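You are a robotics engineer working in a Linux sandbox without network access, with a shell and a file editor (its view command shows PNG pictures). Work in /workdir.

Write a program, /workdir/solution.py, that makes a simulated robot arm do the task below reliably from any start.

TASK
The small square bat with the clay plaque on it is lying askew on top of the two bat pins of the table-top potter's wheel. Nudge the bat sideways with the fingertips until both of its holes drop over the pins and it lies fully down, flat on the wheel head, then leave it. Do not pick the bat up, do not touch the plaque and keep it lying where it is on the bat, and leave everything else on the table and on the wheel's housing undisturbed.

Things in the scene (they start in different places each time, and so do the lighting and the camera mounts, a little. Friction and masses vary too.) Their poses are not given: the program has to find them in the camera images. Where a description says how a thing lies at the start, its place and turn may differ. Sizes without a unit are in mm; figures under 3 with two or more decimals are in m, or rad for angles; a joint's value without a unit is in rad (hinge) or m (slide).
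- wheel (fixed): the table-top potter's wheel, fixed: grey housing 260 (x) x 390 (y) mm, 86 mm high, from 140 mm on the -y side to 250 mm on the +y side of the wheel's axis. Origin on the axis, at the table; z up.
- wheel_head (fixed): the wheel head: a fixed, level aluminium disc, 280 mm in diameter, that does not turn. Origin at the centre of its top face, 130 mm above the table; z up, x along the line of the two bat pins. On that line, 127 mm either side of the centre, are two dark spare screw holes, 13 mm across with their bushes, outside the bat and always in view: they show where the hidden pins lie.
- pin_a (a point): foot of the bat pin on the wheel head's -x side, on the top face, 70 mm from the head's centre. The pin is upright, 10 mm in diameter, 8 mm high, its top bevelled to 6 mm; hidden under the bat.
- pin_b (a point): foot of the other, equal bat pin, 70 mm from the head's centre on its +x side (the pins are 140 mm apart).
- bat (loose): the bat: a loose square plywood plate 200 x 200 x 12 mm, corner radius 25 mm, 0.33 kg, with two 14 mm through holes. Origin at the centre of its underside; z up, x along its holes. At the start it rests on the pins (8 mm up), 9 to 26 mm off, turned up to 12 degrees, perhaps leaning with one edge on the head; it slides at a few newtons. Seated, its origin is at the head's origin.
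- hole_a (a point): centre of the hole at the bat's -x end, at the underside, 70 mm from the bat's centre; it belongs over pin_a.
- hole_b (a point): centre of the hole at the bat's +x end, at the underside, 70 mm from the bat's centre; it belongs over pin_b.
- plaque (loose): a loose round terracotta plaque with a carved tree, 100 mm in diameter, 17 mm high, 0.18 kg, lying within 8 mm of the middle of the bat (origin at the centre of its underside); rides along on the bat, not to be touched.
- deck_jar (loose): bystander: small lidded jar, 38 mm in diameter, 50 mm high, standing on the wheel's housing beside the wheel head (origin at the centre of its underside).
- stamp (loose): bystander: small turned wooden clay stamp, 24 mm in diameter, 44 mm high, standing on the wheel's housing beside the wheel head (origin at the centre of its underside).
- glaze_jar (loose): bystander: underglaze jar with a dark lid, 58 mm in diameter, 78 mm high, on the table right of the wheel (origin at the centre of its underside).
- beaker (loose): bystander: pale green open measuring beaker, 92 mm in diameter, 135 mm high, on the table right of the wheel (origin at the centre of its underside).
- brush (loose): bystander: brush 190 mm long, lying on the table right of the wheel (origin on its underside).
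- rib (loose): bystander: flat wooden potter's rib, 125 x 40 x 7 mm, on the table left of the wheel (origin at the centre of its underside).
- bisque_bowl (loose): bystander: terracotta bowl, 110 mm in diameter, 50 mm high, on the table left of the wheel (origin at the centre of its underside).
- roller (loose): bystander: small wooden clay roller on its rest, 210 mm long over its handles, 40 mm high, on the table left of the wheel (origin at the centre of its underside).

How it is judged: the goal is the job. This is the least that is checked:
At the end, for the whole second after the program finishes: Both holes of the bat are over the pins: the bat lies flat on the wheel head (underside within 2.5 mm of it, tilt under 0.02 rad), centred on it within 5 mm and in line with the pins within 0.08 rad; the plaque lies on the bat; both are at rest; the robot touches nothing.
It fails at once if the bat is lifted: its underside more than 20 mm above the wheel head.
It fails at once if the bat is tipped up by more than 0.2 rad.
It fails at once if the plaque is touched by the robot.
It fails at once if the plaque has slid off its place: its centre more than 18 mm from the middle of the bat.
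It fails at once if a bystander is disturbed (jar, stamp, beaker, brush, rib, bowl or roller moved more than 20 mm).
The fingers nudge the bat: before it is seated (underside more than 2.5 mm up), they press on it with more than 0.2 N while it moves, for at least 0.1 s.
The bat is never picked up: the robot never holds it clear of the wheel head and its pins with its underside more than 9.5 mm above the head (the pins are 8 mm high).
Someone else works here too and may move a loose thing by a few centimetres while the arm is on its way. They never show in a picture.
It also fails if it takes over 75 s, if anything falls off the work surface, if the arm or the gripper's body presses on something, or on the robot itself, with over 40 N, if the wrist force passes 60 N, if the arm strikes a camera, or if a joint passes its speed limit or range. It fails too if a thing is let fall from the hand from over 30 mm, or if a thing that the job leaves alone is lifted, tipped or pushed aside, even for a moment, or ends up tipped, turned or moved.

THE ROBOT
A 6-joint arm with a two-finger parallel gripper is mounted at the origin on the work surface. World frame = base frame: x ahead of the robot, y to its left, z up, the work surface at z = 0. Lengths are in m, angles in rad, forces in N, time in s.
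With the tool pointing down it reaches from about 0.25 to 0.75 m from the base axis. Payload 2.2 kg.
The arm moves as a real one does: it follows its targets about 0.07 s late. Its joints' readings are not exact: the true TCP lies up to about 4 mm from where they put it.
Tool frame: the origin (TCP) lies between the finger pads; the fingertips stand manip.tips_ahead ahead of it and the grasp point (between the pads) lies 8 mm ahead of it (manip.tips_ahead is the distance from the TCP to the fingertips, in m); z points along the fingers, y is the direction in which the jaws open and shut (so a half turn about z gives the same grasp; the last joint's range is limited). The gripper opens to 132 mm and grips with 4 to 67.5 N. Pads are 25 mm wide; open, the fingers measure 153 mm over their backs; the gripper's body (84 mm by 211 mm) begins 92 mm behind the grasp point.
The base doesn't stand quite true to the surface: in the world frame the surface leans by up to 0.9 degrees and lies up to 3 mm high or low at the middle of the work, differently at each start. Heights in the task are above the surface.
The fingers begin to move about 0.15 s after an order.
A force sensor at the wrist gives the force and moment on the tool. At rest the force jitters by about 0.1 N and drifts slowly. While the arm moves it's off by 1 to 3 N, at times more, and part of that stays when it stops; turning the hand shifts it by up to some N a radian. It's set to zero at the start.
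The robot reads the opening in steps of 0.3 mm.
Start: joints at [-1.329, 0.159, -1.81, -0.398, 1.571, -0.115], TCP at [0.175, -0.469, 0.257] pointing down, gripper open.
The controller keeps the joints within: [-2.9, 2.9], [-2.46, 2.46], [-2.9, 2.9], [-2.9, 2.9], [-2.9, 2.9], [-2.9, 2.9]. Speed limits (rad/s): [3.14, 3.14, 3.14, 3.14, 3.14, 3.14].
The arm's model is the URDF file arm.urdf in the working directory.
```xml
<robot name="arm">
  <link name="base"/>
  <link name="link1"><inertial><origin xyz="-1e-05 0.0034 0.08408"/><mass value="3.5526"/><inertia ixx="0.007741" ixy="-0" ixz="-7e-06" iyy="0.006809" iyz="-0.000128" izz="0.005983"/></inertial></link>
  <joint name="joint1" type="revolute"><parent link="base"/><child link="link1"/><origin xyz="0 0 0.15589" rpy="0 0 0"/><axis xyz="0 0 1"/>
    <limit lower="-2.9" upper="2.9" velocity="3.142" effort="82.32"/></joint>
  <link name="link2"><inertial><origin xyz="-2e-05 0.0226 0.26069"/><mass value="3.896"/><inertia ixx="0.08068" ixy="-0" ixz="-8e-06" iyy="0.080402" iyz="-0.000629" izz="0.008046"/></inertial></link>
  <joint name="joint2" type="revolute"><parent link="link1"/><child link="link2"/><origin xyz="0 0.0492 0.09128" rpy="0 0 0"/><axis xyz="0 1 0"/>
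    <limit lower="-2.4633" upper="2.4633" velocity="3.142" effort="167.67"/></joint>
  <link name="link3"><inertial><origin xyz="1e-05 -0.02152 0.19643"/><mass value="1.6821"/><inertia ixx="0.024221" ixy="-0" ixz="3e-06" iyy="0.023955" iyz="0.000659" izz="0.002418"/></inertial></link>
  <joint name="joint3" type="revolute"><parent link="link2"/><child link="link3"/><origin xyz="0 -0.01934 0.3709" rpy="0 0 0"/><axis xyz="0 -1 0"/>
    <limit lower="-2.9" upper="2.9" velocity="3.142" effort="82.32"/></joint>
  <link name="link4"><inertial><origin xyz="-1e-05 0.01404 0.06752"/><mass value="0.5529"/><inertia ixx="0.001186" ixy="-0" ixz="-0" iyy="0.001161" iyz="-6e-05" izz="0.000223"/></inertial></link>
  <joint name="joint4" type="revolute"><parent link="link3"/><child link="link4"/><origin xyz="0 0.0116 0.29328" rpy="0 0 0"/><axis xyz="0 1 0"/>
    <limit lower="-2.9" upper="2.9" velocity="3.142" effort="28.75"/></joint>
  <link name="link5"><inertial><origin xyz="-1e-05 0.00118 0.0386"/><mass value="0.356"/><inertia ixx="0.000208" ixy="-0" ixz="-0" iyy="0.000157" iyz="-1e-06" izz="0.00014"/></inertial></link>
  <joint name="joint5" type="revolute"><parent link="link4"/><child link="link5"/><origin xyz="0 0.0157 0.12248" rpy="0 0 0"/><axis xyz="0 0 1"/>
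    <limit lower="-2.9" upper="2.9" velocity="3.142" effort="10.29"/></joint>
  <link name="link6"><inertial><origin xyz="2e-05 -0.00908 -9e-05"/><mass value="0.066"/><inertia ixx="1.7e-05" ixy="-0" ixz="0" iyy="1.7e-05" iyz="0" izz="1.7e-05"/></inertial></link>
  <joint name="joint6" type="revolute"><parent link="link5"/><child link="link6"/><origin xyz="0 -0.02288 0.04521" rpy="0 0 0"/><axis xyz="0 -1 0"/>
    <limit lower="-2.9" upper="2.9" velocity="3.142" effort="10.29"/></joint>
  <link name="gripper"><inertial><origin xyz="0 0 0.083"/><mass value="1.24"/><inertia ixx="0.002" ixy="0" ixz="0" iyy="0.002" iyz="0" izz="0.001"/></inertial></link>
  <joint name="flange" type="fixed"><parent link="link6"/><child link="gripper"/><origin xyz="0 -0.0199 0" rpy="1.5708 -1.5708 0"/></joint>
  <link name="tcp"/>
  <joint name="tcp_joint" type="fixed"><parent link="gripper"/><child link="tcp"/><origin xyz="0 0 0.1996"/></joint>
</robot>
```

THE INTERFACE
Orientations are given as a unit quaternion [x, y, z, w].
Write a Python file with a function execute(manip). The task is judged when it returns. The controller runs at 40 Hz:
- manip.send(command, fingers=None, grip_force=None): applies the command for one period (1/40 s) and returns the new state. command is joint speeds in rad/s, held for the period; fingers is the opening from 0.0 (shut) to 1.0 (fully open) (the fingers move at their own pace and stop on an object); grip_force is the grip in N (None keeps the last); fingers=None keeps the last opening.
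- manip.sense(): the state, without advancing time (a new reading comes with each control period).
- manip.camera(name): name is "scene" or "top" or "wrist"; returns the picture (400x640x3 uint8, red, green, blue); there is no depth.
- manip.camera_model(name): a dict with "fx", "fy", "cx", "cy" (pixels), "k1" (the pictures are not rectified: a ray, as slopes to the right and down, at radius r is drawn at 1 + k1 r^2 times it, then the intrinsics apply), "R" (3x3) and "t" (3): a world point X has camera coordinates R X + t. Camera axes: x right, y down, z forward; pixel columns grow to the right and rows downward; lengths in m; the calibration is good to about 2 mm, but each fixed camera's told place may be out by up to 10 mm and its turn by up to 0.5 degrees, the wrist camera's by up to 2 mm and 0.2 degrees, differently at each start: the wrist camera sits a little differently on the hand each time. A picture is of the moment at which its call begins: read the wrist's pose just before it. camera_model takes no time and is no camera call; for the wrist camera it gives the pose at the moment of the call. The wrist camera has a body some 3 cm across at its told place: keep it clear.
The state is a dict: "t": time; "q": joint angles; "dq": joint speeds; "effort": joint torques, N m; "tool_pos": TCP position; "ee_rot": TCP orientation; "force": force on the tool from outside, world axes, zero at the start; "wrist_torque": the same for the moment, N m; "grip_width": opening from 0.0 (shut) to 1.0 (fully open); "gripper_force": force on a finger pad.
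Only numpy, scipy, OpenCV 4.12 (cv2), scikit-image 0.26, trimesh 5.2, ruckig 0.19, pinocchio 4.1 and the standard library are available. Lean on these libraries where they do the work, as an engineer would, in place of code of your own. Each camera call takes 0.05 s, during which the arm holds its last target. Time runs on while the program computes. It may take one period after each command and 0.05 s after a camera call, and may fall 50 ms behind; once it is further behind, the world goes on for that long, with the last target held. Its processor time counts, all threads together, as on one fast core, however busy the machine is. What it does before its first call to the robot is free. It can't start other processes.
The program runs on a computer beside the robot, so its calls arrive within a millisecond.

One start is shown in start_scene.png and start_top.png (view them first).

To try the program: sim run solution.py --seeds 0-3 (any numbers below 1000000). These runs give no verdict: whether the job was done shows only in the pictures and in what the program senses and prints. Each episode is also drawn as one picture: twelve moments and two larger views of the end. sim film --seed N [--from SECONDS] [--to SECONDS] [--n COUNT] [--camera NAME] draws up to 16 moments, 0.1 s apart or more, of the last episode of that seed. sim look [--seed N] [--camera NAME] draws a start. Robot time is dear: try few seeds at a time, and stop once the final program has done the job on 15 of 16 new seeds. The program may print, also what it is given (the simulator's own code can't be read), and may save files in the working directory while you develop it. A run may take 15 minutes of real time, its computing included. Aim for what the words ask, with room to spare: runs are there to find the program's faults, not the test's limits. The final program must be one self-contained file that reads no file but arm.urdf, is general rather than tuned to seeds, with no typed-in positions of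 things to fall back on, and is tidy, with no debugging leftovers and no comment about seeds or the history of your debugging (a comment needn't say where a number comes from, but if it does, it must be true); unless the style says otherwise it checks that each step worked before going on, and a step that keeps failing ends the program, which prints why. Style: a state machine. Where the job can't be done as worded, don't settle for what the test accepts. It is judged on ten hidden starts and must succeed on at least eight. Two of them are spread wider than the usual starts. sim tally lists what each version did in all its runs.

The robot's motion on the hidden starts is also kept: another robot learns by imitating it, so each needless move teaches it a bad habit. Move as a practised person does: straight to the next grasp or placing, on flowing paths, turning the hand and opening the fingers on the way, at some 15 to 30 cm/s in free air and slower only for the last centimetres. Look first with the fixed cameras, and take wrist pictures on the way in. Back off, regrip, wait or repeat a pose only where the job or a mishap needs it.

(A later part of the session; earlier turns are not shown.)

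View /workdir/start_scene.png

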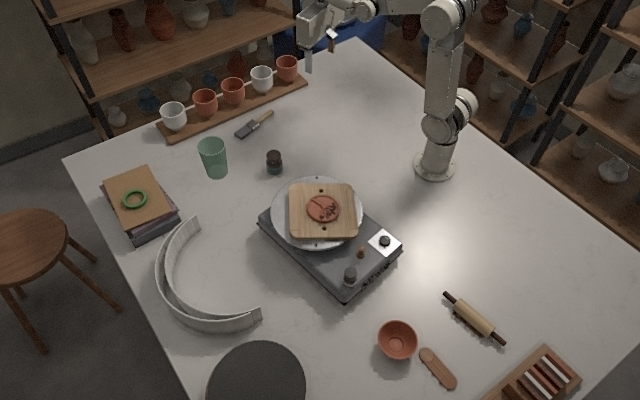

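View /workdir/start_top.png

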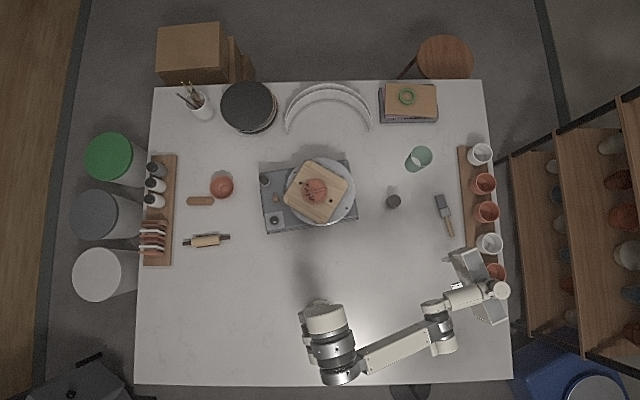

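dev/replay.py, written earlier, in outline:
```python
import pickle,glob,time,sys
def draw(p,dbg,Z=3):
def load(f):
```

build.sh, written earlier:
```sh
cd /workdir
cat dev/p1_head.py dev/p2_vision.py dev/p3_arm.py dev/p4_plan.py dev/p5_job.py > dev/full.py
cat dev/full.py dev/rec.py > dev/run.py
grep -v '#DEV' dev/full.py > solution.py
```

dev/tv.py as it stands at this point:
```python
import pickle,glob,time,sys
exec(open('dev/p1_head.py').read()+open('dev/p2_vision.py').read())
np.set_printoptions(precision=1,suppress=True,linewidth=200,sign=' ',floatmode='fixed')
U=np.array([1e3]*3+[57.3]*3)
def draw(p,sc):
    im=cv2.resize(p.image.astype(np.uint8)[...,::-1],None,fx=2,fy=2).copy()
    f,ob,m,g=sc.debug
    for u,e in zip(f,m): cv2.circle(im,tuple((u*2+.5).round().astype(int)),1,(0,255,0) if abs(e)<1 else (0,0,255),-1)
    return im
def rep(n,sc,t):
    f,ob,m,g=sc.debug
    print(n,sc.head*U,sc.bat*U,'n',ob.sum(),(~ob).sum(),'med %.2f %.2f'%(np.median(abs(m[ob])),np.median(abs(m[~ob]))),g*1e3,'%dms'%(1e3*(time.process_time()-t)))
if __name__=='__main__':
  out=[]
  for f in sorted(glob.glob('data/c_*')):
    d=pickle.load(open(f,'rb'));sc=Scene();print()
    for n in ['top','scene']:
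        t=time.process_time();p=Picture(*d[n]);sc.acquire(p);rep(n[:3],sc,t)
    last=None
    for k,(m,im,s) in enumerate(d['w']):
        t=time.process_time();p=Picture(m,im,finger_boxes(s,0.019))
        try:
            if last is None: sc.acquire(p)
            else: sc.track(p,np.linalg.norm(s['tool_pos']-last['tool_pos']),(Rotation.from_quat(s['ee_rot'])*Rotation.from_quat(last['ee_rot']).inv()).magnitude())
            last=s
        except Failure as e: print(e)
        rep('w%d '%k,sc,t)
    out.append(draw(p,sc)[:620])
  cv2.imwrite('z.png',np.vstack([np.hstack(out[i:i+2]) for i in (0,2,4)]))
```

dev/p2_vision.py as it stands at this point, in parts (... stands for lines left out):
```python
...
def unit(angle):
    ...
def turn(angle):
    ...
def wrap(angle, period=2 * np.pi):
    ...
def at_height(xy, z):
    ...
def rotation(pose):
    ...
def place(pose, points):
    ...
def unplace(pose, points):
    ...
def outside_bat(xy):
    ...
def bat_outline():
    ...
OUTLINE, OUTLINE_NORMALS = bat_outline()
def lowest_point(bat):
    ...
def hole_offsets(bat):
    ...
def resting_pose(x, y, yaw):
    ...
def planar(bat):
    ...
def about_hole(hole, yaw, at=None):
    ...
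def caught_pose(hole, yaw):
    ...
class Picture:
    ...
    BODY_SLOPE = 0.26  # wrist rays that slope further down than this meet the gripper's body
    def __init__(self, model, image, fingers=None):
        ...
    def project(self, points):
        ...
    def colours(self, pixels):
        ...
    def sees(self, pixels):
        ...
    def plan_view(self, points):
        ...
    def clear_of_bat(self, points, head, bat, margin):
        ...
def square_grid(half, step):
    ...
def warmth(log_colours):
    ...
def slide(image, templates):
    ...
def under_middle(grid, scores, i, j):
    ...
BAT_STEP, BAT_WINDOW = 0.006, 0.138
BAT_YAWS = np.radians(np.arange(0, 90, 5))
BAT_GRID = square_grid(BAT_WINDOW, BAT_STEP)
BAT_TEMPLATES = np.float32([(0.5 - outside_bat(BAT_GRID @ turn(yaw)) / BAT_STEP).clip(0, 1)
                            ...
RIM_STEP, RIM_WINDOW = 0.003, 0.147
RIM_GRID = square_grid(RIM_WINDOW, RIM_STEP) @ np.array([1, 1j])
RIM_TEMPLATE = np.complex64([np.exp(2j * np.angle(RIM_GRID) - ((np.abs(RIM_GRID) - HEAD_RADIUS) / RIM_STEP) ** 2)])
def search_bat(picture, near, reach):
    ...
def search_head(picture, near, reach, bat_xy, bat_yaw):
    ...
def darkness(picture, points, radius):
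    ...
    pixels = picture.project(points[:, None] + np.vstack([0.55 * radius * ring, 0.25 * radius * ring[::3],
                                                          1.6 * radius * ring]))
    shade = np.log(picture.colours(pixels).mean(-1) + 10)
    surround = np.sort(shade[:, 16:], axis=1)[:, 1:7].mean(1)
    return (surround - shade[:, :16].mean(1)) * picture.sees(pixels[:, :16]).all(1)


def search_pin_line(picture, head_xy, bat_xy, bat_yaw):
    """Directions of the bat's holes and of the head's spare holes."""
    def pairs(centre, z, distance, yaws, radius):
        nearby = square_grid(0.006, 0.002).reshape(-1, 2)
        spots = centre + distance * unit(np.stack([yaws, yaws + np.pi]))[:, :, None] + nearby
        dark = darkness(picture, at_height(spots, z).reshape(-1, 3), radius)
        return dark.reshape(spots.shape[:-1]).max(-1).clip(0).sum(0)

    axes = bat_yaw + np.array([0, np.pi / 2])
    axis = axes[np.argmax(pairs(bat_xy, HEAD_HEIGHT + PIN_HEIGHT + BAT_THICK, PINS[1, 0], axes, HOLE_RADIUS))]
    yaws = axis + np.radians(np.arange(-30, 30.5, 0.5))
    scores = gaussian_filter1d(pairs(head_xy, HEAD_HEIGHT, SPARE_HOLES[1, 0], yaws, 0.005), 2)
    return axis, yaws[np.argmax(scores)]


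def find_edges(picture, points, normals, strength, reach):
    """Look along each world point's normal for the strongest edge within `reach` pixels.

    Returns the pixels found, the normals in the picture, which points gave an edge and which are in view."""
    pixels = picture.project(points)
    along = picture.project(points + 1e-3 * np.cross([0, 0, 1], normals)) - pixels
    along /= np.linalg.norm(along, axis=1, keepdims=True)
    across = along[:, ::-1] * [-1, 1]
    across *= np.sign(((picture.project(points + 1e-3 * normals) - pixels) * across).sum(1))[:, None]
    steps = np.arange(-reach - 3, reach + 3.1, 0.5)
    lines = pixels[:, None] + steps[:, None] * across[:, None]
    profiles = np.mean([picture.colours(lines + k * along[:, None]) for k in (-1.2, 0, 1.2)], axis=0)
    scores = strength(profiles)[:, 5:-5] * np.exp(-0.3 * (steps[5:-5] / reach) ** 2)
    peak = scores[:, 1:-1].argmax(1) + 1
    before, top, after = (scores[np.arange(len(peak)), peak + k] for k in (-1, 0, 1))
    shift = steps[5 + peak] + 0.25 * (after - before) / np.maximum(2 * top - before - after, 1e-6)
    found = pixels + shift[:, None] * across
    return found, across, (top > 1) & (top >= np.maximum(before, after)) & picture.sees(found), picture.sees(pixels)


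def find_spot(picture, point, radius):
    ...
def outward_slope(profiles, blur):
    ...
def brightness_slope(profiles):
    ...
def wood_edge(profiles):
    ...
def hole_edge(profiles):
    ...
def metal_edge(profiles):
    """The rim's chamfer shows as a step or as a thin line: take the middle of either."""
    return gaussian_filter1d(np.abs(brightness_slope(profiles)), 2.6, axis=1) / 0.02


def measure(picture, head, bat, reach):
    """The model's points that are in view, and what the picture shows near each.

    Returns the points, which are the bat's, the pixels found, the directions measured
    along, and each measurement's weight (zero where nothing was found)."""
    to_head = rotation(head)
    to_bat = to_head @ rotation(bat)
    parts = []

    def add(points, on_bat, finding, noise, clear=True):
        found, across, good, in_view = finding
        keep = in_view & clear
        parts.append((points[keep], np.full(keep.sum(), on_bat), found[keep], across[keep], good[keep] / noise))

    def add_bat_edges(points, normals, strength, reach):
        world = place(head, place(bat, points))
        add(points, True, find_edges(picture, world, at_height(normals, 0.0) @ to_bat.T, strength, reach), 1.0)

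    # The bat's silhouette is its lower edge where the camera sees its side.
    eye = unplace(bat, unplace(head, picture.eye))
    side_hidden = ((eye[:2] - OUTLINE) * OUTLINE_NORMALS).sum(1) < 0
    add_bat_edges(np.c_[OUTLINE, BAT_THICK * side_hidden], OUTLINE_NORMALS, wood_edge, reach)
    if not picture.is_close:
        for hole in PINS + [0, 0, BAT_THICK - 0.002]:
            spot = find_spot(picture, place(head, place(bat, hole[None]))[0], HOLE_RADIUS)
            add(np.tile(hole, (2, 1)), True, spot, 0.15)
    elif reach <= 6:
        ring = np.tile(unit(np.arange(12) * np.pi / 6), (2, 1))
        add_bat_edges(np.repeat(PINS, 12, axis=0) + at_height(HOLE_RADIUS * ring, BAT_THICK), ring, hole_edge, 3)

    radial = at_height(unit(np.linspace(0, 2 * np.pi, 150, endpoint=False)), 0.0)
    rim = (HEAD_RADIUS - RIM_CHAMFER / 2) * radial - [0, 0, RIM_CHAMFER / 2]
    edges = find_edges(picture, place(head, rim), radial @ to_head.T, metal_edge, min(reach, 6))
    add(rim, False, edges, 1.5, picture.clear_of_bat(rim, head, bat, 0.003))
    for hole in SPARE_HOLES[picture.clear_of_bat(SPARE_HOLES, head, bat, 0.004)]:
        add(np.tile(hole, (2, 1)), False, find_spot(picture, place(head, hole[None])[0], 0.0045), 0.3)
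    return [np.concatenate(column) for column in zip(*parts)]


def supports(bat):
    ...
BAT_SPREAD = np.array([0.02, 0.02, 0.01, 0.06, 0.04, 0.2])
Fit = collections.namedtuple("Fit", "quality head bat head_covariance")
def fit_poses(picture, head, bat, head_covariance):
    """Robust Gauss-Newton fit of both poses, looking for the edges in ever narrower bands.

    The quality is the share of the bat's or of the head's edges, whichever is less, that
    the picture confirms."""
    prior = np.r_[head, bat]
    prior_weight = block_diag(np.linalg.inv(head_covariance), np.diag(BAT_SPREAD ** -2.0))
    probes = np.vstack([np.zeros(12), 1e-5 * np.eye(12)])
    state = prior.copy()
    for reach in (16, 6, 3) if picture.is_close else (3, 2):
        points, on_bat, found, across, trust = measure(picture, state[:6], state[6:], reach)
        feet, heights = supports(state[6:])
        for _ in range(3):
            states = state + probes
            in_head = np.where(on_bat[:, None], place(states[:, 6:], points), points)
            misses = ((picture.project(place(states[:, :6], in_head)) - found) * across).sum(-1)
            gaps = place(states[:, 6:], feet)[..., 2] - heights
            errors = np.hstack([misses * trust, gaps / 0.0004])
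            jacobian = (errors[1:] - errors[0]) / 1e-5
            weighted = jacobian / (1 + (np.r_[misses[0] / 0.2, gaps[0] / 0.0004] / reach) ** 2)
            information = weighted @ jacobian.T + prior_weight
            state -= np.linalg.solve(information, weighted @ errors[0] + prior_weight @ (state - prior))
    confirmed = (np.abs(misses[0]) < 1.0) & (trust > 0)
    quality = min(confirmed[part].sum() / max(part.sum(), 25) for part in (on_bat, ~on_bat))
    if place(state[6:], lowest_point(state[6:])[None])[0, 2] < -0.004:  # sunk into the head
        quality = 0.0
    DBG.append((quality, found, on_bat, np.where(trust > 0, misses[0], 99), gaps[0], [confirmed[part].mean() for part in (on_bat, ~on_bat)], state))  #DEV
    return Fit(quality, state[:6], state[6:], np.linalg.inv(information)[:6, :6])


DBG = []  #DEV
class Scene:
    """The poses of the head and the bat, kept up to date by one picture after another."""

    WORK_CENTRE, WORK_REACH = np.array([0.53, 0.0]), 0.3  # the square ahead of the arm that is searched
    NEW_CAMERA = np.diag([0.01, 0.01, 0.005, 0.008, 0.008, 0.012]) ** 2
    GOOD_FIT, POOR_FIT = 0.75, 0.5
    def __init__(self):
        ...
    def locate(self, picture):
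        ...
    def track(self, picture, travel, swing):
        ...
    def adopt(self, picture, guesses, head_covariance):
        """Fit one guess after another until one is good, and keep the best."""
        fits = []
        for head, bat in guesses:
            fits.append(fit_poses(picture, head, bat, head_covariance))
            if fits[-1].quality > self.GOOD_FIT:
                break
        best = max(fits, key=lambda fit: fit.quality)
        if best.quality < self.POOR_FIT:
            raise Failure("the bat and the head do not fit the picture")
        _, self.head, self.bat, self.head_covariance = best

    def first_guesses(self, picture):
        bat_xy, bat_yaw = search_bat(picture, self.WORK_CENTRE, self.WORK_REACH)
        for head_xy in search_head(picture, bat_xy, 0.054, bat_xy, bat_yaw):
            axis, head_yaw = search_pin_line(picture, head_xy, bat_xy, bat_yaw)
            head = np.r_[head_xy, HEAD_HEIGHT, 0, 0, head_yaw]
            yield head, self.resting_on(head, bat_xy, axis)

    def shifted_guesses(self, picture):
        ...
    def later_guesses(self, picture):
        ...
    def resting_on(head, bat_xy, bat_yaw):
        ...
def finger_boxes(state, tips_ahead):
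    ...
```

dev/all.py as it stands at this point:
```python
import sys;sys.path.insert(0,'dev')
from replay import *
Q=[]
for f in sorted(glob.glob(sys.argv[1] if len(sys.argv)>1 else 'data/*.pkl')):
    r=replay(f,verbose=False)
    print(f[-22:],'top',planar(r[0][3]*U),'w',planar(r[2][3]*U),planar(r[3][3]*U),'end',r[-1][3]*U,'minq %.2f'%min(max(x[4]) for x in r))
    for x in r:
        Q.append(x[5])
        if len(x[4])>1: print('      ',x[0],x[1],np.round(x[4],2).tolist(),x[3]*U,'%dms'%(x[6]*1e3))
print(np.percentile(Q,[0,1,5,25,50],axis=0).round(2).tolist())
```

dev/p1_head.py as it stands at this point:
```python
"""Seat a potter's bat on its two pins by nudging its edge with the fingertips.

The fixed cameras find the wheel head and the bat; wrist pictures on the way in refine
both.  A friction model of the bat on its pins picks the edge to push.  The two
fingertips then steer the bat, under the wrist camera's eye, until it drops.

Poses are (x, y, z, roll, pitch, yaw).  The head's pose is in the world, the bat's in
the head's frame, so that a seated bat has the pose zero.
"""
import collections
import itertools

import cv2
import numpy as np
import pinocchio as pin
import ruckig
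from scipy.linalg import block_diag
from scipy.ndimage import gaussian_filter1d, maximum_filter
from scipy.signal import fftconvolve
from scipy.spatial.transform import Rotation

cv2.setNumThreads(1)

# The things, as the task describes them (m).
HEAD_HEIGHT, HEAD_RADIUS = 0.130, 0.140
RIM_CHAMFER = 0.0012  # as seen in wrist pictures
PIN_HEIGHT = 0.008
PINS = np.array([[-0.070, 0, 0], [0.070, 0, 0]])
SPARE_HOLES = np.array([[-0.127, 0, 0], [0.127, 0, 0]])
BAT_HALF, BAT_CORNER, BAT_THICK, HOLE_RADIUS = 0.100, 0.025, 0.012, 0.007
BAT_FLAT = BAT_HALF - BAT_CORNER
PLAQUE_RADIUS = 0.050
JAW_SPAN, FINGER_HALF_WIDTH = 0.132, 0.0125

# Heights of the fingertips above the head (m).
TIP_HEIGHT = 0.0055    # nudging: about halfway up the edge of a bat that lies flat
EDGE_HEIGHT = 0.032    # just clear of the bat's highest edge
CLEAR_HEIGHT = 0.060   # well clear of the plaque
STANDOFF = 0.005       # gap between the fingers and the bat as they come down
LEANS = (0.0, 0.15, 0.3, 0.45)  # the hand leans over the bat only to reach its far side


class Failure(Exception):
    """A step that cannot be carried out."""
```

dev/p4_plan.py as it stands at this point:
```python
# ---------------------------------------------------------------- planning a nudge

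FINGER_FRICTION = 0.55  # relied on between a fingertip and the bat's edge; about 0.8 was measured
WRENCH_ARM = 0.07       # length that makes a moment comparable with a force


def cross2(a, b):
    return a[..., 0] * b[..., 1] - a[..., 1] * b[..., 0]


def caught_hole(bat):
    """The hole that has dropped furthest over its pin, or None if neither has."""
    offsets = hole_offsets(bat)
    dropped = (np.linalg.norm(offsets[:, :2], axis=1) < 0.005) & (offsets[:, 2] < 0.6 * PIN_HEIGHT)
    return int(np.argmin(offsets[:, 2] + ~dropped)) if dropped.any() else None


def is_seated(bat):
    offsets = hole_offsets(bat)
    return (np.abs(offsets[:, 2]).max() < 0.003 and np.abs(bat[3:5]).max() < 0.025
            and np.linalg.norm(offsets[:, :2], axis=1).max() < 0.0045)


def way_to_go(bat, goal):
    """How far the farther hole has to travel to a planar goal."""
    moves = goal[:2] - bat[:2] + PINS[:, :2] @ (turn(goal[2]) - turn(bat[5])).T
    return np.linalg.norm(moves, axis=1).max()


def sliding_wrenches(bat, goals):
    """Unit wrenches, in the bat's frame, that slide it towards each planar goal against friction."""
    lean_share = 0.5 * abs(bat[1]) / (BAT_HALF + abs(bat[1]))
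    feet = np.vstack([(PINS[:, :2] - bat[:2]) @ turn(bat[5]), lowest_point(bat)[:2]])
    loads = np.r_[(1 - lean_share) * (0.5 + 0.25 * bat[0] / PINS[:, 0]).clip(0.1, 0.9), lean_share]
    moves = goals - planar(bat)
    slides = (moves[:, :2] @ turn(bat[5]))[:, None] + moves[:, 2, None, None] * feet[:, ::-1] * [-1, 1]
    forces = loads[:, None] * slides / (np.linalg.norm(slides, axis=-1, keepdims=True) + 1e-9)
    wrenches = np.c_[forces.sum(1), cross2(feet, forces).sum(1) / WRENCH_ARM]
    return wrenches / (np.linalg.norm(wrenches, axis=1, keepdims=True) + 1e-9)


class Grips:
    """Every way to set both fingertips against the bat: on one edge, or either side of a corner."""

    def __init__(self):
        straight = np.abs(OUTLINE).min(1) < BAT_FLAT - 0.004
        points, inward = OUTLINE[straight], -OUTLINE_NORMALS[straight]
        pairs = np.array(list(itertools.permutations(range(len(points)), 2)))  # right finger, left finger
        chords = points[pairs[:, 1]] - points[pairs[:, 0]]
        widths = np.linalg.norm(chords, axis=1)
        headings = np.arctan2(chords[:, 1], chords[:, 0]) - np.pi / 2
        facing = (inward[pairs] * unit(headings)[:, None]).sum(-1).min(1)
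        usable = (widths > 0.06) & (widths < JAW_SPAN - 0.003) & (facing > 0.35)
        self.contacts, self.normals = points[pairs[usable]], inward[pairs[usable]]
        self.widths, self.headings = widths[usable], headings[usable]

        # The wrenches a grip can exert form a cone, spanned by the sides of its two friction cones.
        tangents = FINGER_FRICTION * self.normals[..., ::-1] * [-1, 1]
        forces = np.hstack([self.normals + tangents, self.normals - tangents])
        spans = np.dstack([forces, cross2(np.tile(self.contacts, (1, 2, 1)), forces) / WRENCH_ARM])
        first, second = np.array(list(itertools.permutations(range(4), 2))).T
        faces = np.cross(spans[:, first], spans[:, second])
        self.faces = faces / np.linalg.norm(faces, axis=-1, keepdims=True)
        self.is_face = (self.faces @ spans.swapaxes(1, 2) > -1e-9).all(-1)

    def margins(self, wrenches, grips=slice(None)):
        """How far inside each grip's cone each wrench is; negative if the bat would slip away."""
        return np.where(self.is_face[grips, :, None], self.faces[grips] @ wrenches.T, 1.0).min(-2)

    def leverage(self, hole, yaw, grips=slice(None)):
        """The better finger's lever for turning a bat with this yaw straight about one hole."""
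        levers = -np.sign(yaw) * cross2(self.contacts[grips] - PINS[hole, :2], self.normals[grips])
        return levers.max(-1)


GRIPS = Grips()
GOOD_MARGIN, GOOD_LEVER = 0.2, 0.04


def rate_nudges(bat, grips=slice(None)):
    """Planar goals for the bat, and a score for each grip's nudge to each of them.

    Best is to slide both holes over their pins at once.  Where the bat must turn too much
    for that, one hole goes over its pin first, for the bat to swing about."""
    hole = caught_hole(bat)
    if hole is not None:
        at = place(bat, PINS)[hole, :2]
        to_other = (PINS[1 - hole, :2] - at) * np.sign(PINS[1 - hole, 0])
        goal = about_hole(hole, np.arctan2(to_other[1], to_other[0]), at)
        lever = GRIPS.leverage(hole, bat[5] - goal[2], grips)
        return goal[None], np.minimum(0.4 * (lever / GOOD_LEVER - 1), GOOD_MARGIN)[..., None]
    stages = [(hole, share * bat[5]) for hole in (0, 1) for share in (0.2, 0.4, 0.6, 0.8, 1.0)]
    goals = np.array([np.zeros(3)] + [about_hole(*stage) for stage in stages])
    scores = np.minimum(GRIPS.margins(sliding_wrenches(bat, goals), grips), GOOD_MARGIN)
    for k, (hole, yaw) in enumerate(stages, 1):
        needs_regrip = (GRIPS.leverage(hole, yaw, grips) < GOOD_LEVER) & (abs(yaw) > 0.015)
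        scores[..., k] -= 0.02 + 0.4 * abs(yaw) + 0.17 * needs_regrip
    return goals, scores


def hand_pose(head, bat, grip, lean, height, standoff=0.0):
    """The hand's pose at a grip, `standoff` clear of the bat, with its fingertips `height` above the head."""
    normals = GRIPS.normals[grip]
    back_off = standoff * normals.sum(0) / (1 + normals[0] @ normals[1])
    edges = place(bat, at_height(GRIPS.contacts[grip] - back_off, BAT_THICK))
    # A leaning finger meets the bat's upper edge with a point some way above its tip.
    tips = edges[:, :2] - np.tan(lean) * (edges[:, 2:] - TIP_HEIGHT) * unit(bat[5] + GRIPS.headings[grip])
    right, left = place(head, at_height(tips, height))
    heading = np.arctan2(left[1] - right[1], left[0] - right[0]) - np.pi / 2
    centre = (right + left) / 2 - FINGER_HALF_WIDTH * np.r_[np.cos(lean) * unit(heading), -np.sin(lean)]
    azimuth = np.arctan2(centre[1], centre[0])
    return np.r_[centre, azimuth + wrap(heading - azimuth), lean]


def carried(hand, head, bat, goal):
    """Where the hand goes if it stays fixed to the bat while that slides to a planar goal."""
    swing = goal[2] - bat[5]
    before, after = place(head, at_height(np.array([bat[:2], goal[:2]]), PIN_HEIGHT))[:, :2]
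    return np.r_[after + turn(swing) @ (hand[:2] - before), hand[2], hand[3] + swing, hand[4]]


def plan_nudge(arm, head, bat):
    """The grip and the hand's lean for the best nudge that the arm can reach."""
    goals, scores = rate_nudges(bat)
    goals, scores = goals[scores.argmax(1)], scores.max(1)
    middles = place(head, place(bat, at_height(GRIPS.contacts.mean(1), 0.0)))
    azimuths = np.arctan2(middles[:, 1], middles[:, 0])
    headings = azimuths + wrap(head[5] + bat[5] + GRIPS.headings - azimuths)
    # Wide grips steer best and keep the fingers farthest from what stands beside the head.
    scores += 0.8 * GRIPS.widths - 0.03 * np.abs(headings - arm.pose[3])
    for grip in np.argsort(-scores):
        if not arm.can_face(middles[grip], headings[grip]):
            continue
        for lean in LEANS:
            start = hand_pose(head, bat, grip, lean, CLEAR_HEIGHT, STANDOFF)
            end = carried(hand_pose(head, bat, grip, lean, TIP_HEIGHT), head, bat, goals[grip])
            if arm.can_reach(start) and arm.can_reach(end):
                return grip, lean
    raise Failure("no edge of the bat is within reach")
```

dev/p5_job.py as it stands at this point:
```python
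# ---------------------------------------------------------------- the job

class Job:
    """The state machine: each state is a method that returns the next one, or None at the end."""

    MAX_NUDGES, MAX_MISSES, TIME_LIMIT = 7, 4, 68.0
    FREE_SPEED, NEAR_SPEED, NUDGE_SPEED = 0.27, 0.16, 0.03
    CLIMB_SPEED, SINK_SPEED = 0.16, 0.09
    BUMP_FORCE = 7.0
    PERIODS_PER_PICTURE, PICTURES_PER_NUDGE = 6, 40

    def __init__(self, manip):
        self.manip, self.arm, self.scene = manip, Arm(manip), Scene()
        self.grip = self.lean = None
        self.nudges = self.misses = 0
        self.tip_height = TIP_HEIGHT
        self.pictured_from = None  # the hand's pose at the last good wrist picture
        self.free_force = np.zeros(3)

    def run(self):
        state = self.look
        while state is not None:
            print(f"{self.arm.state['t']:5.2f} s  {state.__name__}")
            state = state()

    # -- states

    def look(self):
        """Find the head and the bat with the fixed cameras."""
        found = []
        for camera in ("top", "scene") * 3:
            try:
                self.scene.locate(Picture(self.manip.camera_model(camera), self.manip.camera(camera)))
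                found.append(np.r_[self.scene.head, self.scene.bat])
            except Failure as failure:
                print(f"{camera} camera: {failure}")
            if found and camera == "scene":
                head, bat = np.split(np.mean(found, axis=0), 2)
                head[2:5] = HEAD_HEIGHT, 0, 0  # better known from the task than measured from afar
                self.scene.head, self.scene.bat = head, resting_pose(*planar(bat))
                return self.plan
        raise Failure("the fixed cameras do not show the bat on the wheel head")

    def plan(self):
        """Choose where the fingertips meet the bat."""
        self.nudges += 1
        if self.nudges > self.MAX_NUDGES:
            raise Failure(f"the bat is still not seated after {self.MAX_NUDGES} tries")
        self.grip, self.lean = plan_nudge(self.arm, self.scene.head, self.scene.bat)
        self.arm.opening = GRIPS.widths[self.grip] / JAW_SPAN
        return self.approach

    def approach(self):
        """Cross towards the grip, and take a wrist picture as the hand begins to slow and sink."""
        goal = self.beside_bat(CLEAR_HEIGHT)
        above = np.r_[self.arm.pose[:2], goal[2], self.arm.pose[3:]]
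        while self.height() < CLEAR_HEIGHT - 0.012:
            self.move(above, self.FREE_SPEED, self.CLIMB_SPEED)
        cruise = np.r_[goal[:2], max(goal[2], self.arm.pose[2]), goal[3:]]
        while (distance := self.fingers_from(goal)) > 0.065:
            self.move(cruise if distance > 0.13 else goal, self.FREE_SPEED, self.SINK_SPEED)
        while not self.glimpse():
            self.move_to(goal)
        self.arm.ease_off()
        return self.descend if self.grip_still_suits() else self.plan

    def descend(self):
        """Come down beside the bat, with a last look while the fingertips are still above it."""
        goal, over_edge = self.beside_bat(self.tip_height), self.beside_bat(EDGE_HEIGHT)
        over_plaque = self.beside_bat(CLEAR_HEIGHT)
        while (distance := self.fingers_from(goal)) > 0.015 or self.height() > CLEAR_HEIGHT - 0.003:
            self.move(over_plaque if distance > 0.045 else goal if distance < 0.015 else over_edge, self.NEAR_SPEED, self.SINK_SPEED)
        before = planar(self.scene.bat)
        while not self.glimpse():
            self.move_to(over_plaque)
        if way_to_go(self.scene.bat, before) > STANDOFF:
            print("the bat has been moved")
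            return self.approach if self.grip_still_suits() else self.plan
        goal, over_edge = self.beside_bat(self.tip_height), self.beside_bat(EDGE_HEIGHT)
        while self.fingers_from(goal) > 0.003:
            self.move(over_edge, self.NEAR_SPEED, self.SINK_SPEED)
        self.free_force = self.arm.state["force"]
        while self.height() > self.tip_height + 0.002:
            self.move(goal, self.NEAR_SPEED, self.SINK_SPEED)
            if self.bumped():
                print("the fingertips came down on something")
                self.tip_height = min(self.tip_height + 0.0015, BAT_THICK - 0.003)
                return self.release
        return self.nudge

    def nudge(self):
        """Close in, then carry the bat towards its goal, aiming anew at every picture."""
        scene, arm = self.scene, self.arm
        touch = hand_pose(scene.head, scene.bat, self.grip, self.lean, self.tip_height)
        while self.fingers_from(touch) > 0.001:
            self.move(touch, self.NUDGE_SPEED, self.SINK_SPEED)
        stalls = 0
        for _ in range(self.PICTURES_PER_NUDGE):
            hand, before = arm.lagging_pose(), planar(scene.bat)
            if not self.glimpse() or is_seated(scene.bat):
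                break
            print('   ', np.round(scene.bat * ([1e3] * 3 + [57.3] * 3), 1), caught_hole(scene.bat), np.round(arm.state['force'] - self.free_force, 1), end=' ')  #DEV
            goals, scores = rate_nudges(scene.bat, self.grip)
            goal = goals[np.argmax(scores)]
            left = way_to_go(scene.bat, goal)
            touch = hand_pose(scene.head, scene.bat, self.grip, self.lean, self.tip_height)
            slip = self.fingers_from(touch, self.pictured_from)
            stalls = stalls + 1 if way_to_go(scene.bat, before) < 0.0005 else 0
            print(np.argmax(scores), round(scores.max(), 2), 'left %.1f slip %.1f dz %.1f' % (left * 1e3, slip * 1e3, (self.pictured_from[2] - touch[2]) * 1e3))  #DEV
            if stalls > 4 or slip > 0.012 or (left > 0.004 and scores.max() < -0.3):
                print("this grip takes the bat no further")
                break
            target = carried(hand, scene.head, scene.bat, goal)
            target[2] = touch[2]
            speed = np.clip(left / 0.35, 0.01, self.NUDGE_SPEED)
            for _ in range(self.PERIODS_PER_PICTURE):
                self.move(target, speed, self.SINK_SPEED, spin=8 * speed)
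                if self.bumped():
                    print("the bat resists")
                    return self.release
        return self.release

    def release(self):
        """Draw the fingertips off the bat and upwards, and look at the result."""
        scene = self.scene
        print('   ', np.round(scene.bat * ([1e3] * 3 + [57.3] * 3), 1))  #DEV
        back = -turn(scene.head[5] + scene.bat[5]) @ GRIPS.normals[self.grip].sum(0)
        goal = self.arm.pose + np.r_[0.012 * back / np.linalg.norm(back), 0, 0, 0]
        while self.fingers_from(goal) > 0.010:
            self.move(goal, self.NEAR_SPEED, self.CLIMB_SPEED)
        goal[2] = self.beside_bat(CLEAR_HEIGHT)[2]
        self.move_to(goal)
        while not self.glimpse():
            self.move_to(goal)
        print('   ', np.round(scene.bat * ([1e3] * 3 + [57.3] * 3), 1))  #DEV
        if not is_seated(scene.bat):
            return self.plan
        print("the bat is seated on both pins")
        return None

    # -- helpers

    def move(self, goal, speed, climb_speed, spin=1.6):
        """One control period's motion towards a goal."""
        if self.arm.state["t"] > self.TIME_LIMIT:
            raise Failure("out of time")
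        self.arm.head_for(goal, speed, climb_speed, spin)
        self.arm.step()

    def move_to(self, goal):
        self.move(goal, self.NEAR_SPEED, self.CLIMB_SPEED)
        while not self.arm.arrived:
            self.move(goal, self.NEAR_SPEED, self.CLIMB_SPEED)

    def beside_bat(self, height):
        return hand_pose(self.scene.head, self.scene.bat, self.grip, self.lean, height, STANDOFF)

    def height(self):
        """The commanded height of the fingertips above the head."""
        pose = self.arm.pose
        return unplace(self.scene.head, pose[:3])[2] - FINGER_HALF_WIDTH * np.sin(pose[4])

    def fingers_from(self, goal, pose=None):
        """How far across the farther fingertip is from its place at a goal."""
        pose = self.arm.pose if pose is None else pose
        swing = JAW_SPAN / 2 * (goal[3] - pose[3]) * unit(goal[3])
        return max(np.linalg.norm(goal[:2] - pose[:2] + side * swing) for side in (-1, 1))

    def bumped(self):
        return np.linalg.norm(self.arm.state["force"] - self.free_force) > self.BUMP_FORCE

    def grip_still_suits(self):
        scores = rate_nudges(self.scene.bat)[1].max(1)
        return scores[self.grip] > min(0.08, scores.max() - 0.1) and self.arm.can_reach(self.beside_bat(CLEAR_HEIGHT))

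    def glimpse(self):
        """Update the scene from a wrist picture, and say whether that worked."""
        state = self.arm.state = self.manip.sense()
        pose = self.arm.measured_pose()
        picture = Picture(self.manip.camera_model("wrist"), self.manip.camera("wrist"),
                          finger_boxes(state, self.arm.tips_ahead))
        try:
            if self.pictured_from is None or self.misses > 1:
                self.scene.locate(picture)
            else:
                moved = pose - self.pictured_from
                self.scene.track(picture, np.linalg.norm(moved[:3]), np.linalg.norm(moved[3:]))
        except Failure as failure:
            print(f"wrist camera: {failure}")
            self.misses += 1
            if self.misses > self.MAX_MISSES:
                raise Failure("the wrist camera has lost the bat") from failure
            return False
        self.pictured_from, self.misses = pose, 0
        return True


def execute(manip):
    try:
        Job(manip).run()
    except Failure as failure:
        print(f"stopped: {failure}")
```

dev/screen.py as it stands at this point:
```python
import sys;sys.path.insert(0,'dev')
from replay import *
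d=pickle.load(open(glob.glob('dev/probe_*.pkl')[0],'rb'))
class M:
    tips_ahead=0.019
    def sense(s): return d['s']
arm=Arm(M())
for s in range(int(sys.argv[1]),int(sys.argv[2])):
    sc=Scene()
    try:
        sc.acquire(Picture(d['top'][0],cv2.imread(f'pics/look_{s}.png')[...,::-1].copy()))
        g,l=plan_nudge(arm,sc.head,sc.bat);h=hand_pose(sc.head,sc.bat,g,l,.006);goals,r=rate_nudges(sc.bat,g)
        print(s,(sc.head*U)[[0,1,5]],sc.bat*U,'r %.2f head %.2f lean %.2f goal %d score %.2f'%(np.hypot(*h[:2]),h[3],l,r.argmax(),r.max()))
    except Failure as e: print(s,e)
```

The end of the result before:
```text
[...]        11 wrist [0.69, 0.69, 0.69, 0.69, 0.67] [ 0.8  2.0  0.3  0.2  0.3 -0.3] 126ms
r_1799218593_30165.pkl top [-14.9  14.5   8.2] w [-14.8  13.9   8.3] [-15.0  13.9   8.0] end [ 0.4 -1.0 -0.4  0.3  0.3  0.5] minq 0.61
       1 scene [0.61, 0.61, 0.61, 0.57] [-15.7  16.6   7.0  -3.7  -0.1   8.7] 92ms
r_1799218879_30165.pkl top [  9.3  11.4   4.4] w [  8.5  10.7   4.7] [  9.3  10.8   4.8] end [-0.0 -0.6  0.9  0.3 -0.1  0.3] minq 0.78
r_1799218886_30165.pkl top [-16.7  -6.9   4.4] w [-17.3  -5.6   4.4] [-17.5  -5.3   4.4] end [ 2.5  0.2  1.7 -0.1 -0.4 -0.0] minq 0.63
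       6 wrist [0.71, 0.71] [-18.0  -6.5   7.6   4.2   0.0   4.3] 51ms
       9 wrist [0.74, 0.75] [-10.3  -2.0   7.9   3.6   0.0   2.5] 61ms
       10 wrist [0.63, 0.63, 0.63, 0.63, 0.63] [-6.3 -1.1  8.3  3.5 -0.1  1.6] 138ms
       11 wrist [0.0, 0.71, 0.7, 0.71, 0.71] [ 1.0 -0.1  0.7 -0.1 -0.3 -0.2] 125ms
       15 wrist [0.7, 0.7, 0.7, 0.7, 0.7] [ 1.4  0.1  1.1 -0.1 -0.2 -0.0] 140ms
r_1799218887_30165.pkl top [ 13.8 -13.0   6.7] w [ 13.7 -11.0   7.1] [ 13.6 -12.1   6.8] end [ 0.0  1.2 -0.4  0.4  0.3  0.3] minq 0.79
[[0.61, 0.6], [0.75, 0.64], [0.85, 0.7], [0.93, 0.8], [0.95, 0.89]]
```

```bash
cd /workdir; python3 - <<'E'
s=open('dev/p2_vision.py').read()
s=s.replace('''    confirmed = (np.abs(misses[0]) < 1.0) & (trust > 0)
''','''    chamfer_blur = np.where(on_bat, 0.0, 0.5 * picture.is_close)
    confirmed = (np.abs(misses[0]) < 1.0 + chamfer_blur) & (trust > 0)
''')
open('dev/p2_vision.py','w').write(s)
E
sh dev/build.sh; cat > dev/t6.py <<'E'
import sys;sys.path.insert(0,'dev')
from replay import *
rng=np.random.default_rng(1);T=[];F=[];FB=[];bad=0;n=0;ts=[]
for f in sorted(glob.glob('data/*.pkl')):
    r=replay(f,verbose=False);d=load(f);T+=[max(x[4]) for x in r if x[1]=='wrist']
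    for k in (2,3):
        nme,m,im,s=d['pics'][k];p=Picture(m,im,finger_boxes(s,.019));h,b=r[3][2],r[3][3]
        for i in range(6):
            e=unit(rng.uniform(0,7))*rng.uniform(.008,.03);h2=h.copy();h2[:2]+=e
            b2=resting_pose(*(b[:2]-e@turn(h[5])),b[5]);ft=fit_poses(p,h2,b2,Scene.NEW_CAMERA)
            if np.abs(ft.bat[:2]-b[:2]).max()>.003: F.append(ft.quality)
            b2=resting_pose(*(b[:2]+e),b[5]+rng.normal()*.1);ft=fit_poses(p,h,b2,np.diag([1e-3]*3+[2e-3]*3)**2)
            if np.abs(ft.bat[:2]-b[:2]).max()>.003: FB.append(ft.quality)
            if k==2:
                sc=Scene();sc.head=(r[0][2]+r[1][2])/2;sc.bat=resting_pose(*(b[:2]+e*1.3),b[5]+rng.normal()*.1);n+=1;t=time.process_time()
                try: sc.locate(p);ok=np.abs(sc.bat[:2]-b[:2]).max()<.003
                except Failure: ok=None
                ts.append(time.process_time()-t)
                if not ok: bad+=1;print(f,ok,e*1e3,sc.bat*U,b*U,[round(x[0],2) for x in DBG[-4:]])
P=lambda a,q:np.percentile(a,q).round(2).tolist()
print('true',P(T,[0,1,5,25]),'false head',len(F),P(F,[50,90,99,100]),'false bat',len(FB),P(FB,[50,90,99,100]),bad,n,P(ts,[50,100]))
E
OMP_NUM_THREADS=1 python3 dev/t6.py
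```

```text
true [0.8, 0.82, 0.85, 0.9] false head 194 [0.21, 0.38, 0.55, 0.59] false bat 96 [0.28, 0.43, 0.6, 0.63] 0 120 [0.07, 0.16]
<string>:409: RuntimeWarning: Mean of empty slice.
numpy/_core/_methods.py:144: RuntimeWarning: invalid value encountered in scalar divide
  ret = ret.dtype.type(ret / rcount)
```

```bash
cd /workdir; python3 - <<'E'
s=open('dev/p2_vision.py').read()
s=s.replace('''    if place(state[6:], lowest_point(state[6:])[None])[0, 2] < -0.004:  # sunk into the head
        quality = 0.0
''','''    sunk_into_head = place(state[6:], lowest_point(state[6:])[None])[0, 2] < -0.004
    holes_missed = not picture.is_close and confirmed[is_spot].sum() < 0.6 * is_spot.sum()
    if sunk_into_head or holes_missed:
        quality = 0.0
''')
s=s.replace("points, on_bat, found, across, trust = measure","points, on_bat, is_spot, found, across, trust = measure")
s=s.replace('''    Returns the points, which are the bat's, the pixels found, the directions measured
    along, and each measurement's weight (zero where nothing was found)."""''','''    Returns the points, which are the bat's, which are dark spots, the pixels found, the
    directions measured along, and each measurement's weight (zero where nothing was found)."""''')
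s=s.replace('''    def add(points, on_bat, finding, noise, clear=True):
        found, across, good, in_view = finding
        keep = in_view & clear
        parts.append((points[keep], np.full(keep.sum(), on_bat), found[keep], across[keep], good[keep] / noise))
''','''    def add(points, on_bat, finding, noise, clear=True, is_spot=False):
        found, across, good, in_view = finding
        columns = points, np.full(len(points), on_bat), np.full(len(points), is_spot), found, across, good / noise
        parts.append([column[in_view & clear] for column in columns])
''')
s=s.replace("True, spot, 0.15)","True, spot, 0.15, is_spot=True)")
s=s.replace('''        add(np.tile(hole, (2, 1)), False, find_spot(picture, place(head, hole[None])[0], 0.0045), 0.3)
''','''        spot = find_spot(picture, place(head, hole[None])[0], SPARE_HOLE_DARK)
        add(np.tile(hole, (2, 1)), False, spot, 0.3, is_spot=True)
''')
a=s.index("def search_pin_line");b=s.index("def find_edges")
s=s[:a]+'''def search_pin_line(picture, head_xy, bat_xy, bat_yaw):
    """The two ways that the line of the spare holes may run, the likelier first."""
    def pairs(centre, z, distance, yaws, radius):
        nearby = square_grid(0.006, 0.002).reshape(-1, 2)
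        spots = centre + distance * unit(np.stack([yaws, yaws + np.pi]))[:, :, None] + nearby
        dark = darkness(picture, at_height(spots, z).reshape(-1, 3), radius)
        return dark.reshape(spots.shape[:-1]).max(-1).clip(0).sum(0)

    axes = bat_yaw + np.array([0, np.pi / 2])
    holes = pairs(bat_xy, HEAD_HEIGHT + PIN_HEIGHT + BAT_THICK, PINS[1, 0], axes, HOLE_RADIUS)
    for axis in axes[np.argsort(-holes)]:
        yaws = axis + np.radians(np.arange(-30, 31))
        scores = pairs(head_xy, HEAD_HEIGHT, SPARE_HOLES[1, 0], yaws, SPARE_HOLE_DARK)
        yield yaws[np.argmax(gaussian_filter1d(scores, 1.5))]


'''+s[b:]
s=s.replace('''            axis, head_yaw = search_pin_line(picture, head_xy, bat_xy, bat_yaw)
            head = np.r_[head_xy, HEAD_HEIGHT, 0, 0, head_yaw]
            yield head, self.resting_on(head, bat_xy, axis)
''','''            for head_yaw in search_pin_line(picture, head_xy, bat_xy, bat_yaw):
                head = np.r_[head_xy, HEAD_HEIGHT, 0, 0, head_yaw]
                yield head, self.resting_on(head, bat_xy, bat_yaw)
''')
s=s.replace("GOOD_FIT, POOR_FIT = 0.75, 0.5","GOOD_FIT, POOR_CLOSE_FIT, POOR_FAR_FIT = 0.75, 0.65, 0.5")
s=s.replace("best.quality < self.POOR_FIT","best.quality < (self.POOR_CLOSE_FIT if picture.is_close else self.POOR_FAR_FIT)")
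s=s.replace("for part in (on_bat, ~on_bat)], state))","for part in (on_bat, ~on_bat)], (confirmed[is_spot].sum(), is_spot.sum())))")
open('dev/p2_vision.py','w').write(s)
s=open('dev/p1_head.py').read()
s=s.replace("BAT_HALF, BAT_CORNER,","SPARE_HOLE_DARK = 0.0045  # radius of the dark middle, inside the bush\nBAT_HALF, BAT_CORNER,",1)
open('dev/p1_head.py','w').write(s)
s=open('dev/p4_plan.py').read()
s=s.replace("# Wide grips steer best and keep the fingers farthest from what stands beside the head.","# Wide grips steer best; among equals, the one that turns the hand least.")
open('dev/p4_plan.py','w').write(s)
s=open('dev/p5_job.py').read()
s=s.replace("stalls > 4","stalls > 6")
open('dev/p5_job.py','w').write(s)
E
sh dev/build.sh; cat > dev/t7.py <<'E'
import sys;sys.path.insert(0,'dev')
from replay import *
d=pickle.load(open(glob.glob('dev/probe_*.pkl')[0],'rb'))
def t(name,p):
    sc=Scene();DBG.clear()
    try: sc.locate(p);r=planar(sc.bat*U)
    except Failure as e: r=e
    n=len(DBG);o=[(round(float(x[0]),2),*map(int,x[6])) for x in DBG]
    DBG.clear();g=sc.first_guesses(p);next(g);fit_poses(p,*next(g),Scene.NEW_CAMERA)
    print(name,r,o,'| other axis',round(float(DBG[0][0]),2),*DBG[0][6])
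for s in range(1,49): t(s,Picture(d['top'][0],cv2.imread(f'pics/look_{s}.png')[...,::-1].copy()))
for f in sorted(glob.glob('data/*.pkl'))[-12:]:
    t('scene',Picture(*load(f)['pics'][1][1:3]))
E
OMP_NUM_THREADS=1 python3 dev/t7.py
```

```text
1 [-14.0  16.4   0.5] [(0.79, 8, 8)] | other axis 0.0 0 8
2 [-10.8  -5.0  -8.4] [(0.82, 8, 8)] | other axis 0.0 2 8
3 [-15.1  14.4   0.5] [(0.91, 8, 8)] | other axis 0.0 0 6
4 [-16.1  -6.1   2.6] [(0.85, 6, 8)] | other axis 0.0 0 6
5 [-10.3 -17.9  -6.3] [(0.93, 8, 8)] | other axis 0.0 2 8
6 [-14.7  14.9   8.3] [(0.84, 8, 8)] | other axis 0.0 0 6
7 [16.1 -1.8 -4.9] [(0.89, 8, 8)] | other axis 0.82 4 6
8 [-9.8  2.8 -5.9] [(0.98, 8, 8)] | other axis 0.0 0 8
9 [13.3 17.7 -4.0] [(0.96, 8, 8)] | other axis 0.0 0 6
10 [-15.2  -9.1   2.8] [(0.91, 6, 8)] | other axis 0.0 0 6
11 [-17.5 -14.1   0.3] [(0.91, 8, 8)] | other axis 0.0 0 6
12 [-18.6 -16.3   7.2] [(0.91, 8, 8)] | other axis 0.0 1 8
13 [ 11.6   2.4 -10.2] [(0.95, 8, 8)] | other axis 0.0 1 8
14 [-13.8 -17.4   8.2] [(0.89, 8, 8)] | other axis 0.0 0 6
15 [  9.4  12.3   4.4] [(0.88, 8, 8)] | other axis 0.0 0 6
16 [ 15.5 -16.2   2.8] [(0.88, 8, 8)] | other axis 0.0 0 6
17 [ 12.6 -13.1   5.2] [(0.93, 8, 8)] | other axis 0.0 0 6
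18 [-11.7 -14.1  -1.2] [(0.96, 8, 8)] | other axis 0.0 0 6
19 [16.3 -0.5 -5.5] [(0.89, 8, 8)] | other axis 0.0 0 6
20 [-17.6  -7.3   3.9] [(0.94, 8, 8)] | other axis 0.0 0 8
21 [ 9.9 -0.2 -9.3] [(0.92, 8, 8)] | other axis 0.0 2 8
22 [-15.8   1.3  -3.7] [(0.92, 8, 8)] | other axis 0.0 0 6
23 [-15.2 -10.9  -1.9] [(0.94, 8, 8)] | other axis 0.0 0 6
24 [  8.9 -10.2  10.1] [(0.9, 8, 8)] | other axis 0.0 0 8
25 [-15.3  13.2  -3.7] [(0.84, 8, 8)] | other axis 0.0 0 6
26 [-11.5 -17.7  -7.2] [(0.93, 8, 8)] | other axis 0.0 0 6
27 [ 12.6  10.2   7.1] [(0.93, 8, 8)] | other axis 0.0 0 8
28 [-8.8  8.9  2.2] [(0.93, 8, 8)] | other axis 0.0 2 8
29 [-21.7 -37.5  15.5] [(0.0, 8, 8), (0.0, 0, 6), (0.71, 6, 6), (0.0, 2, 6), (0.46, 4, 6), (0.0, 2, 6)] | other axis 0.0 0 6
30 [-18.7   5.5   9.1] [(0.85, 7, 8)] | other axis 0.0 3 8
31 [16.9 -0.3  1.2] [(0.94, 8, 8)] | other axis 0.0 1 8
32 [-10.9  -0.6 -10.3] [(0.81, 8, 8)] | other axis 0.0 1 8
33 [ 12.7  17.9   3.7] [(0.91, 8, 8)] | other axis 0.0 0 6
34 [16.9 14.9 -7.8] [(0.88, 8, 8)] | other axis 0.0 0 8
35 [  9.4 -13.3  -2.0] [(0.92, 8, 8)] | other axis 0.0 0 6
36 [-9.7 14.8  5.0] [(0.89, 8, 8)] | other axis 0.0 0 6
37 [-13.9   2.2 -10.2] [(0.91, 8, 8)] | other axis 0.0 2 8
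38 [-18.1  -7.0   3.6] [(0.95, 8, 8)] | other axis 0.0 0 6
39 [-13.7  -7.6  -9.0] [(0.91, 8, 8)] | other axis 0.0 0 6
40 [ 12.9   3.4   7.6] [(0.91, 8, 8)] | other axis 0.0 1 8
41 [ 8.3 -2.1 10.2] [(0.94, 8, 8)] | other axis 0.0 0 8
42 [-12.6   3.0   8.6] [(0.64, 8, 8), (0.0, 0, 8), (0.64, 4, 6), (0.0, 0, 6), (0.45, 4, 6), (0.0, 2, 6)] | other axis 0.0 0 8
43 [-14.7  -5.0  -2.0] [(0.88, 8, 8)] | other axis 0.0 1 6
44 [ 13.0   6.8   7.9] [(0.88, 8, 8)] | other axis 0.0 4 8
45 [ 14.1  10.5   0.0] [(0.96, 8, 8)] | other axis 0.0 0 6
46 [ 14.3 -12.7   6.9] [(0.89, 8, 8)] | other axis 0.0 0 6
47 [ 16.9 -11.1 -10.1] [(0.97, 6, 6)] | other axis 0.0 1 8
48 [-12.4  15.0   3.6] [(0.96, 8, 8)] | other axis 0.0 0 6
scene [-10.8  -5.7  -8.2] [(0.95, 4, 4)] | other axis 0.0 2 8
scene [-16.3  14.6   0.4] [(0.92, 6, 6)] | other axis 0.0 0 6
scene [-12.2  -5.0  -7.7] [(0.89, 8, 8)] | other axis 0.0 0 6
scene [ 13.2  16.5 -11.3] [(0.74, 8, 8), (0.0, 0, 6), (0.34, 6, 6), (0.0, 2, 6), (0.32, 6, 6), (0.0, 0, 6)] | other axis 0.0 0 6
scene [-11.5  19.0   0.1] [(0.94, 7, 8)] | other axis 0.0 0 6
scene [-16.1  15.5  -0.2] [(0.92, 6, 6)] | other axis 0.0 0 6
scene [-20.6  -2.2  -0.4] [(0.74, 6, 6), (0.0, 0, 6), (0.5, 4, 6), (0.0, 4, 8), (0.46, 6, 6), (0.0, 2, 6)] | other axis 0.0 0 6
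scene [-10.0 -18.5  -6.2] [(0.89, 8, 8)] | other axis 0.0 0 6
scene [-15.3  16.1   8.4] [(0.61, 8, 8), (0.0, 0, 6), (0.42, 5, 6), (0.0, 2, 6), (0.58, 5, 6), (0.0, 0, 6)] | other axis 0.0 0 6
scene [  9.1  11.4   3.8] [(0.85, 8, 8)] | other axis 0.0 0 6
scene [-18.5  -8.6   4.5] [(0.81, 6, 6)] | other axis 0.0 0 8
scene [ 13.1 -12.8   6.7] [(0.79, 8, 8)] | other axis 0.0 2 6
```

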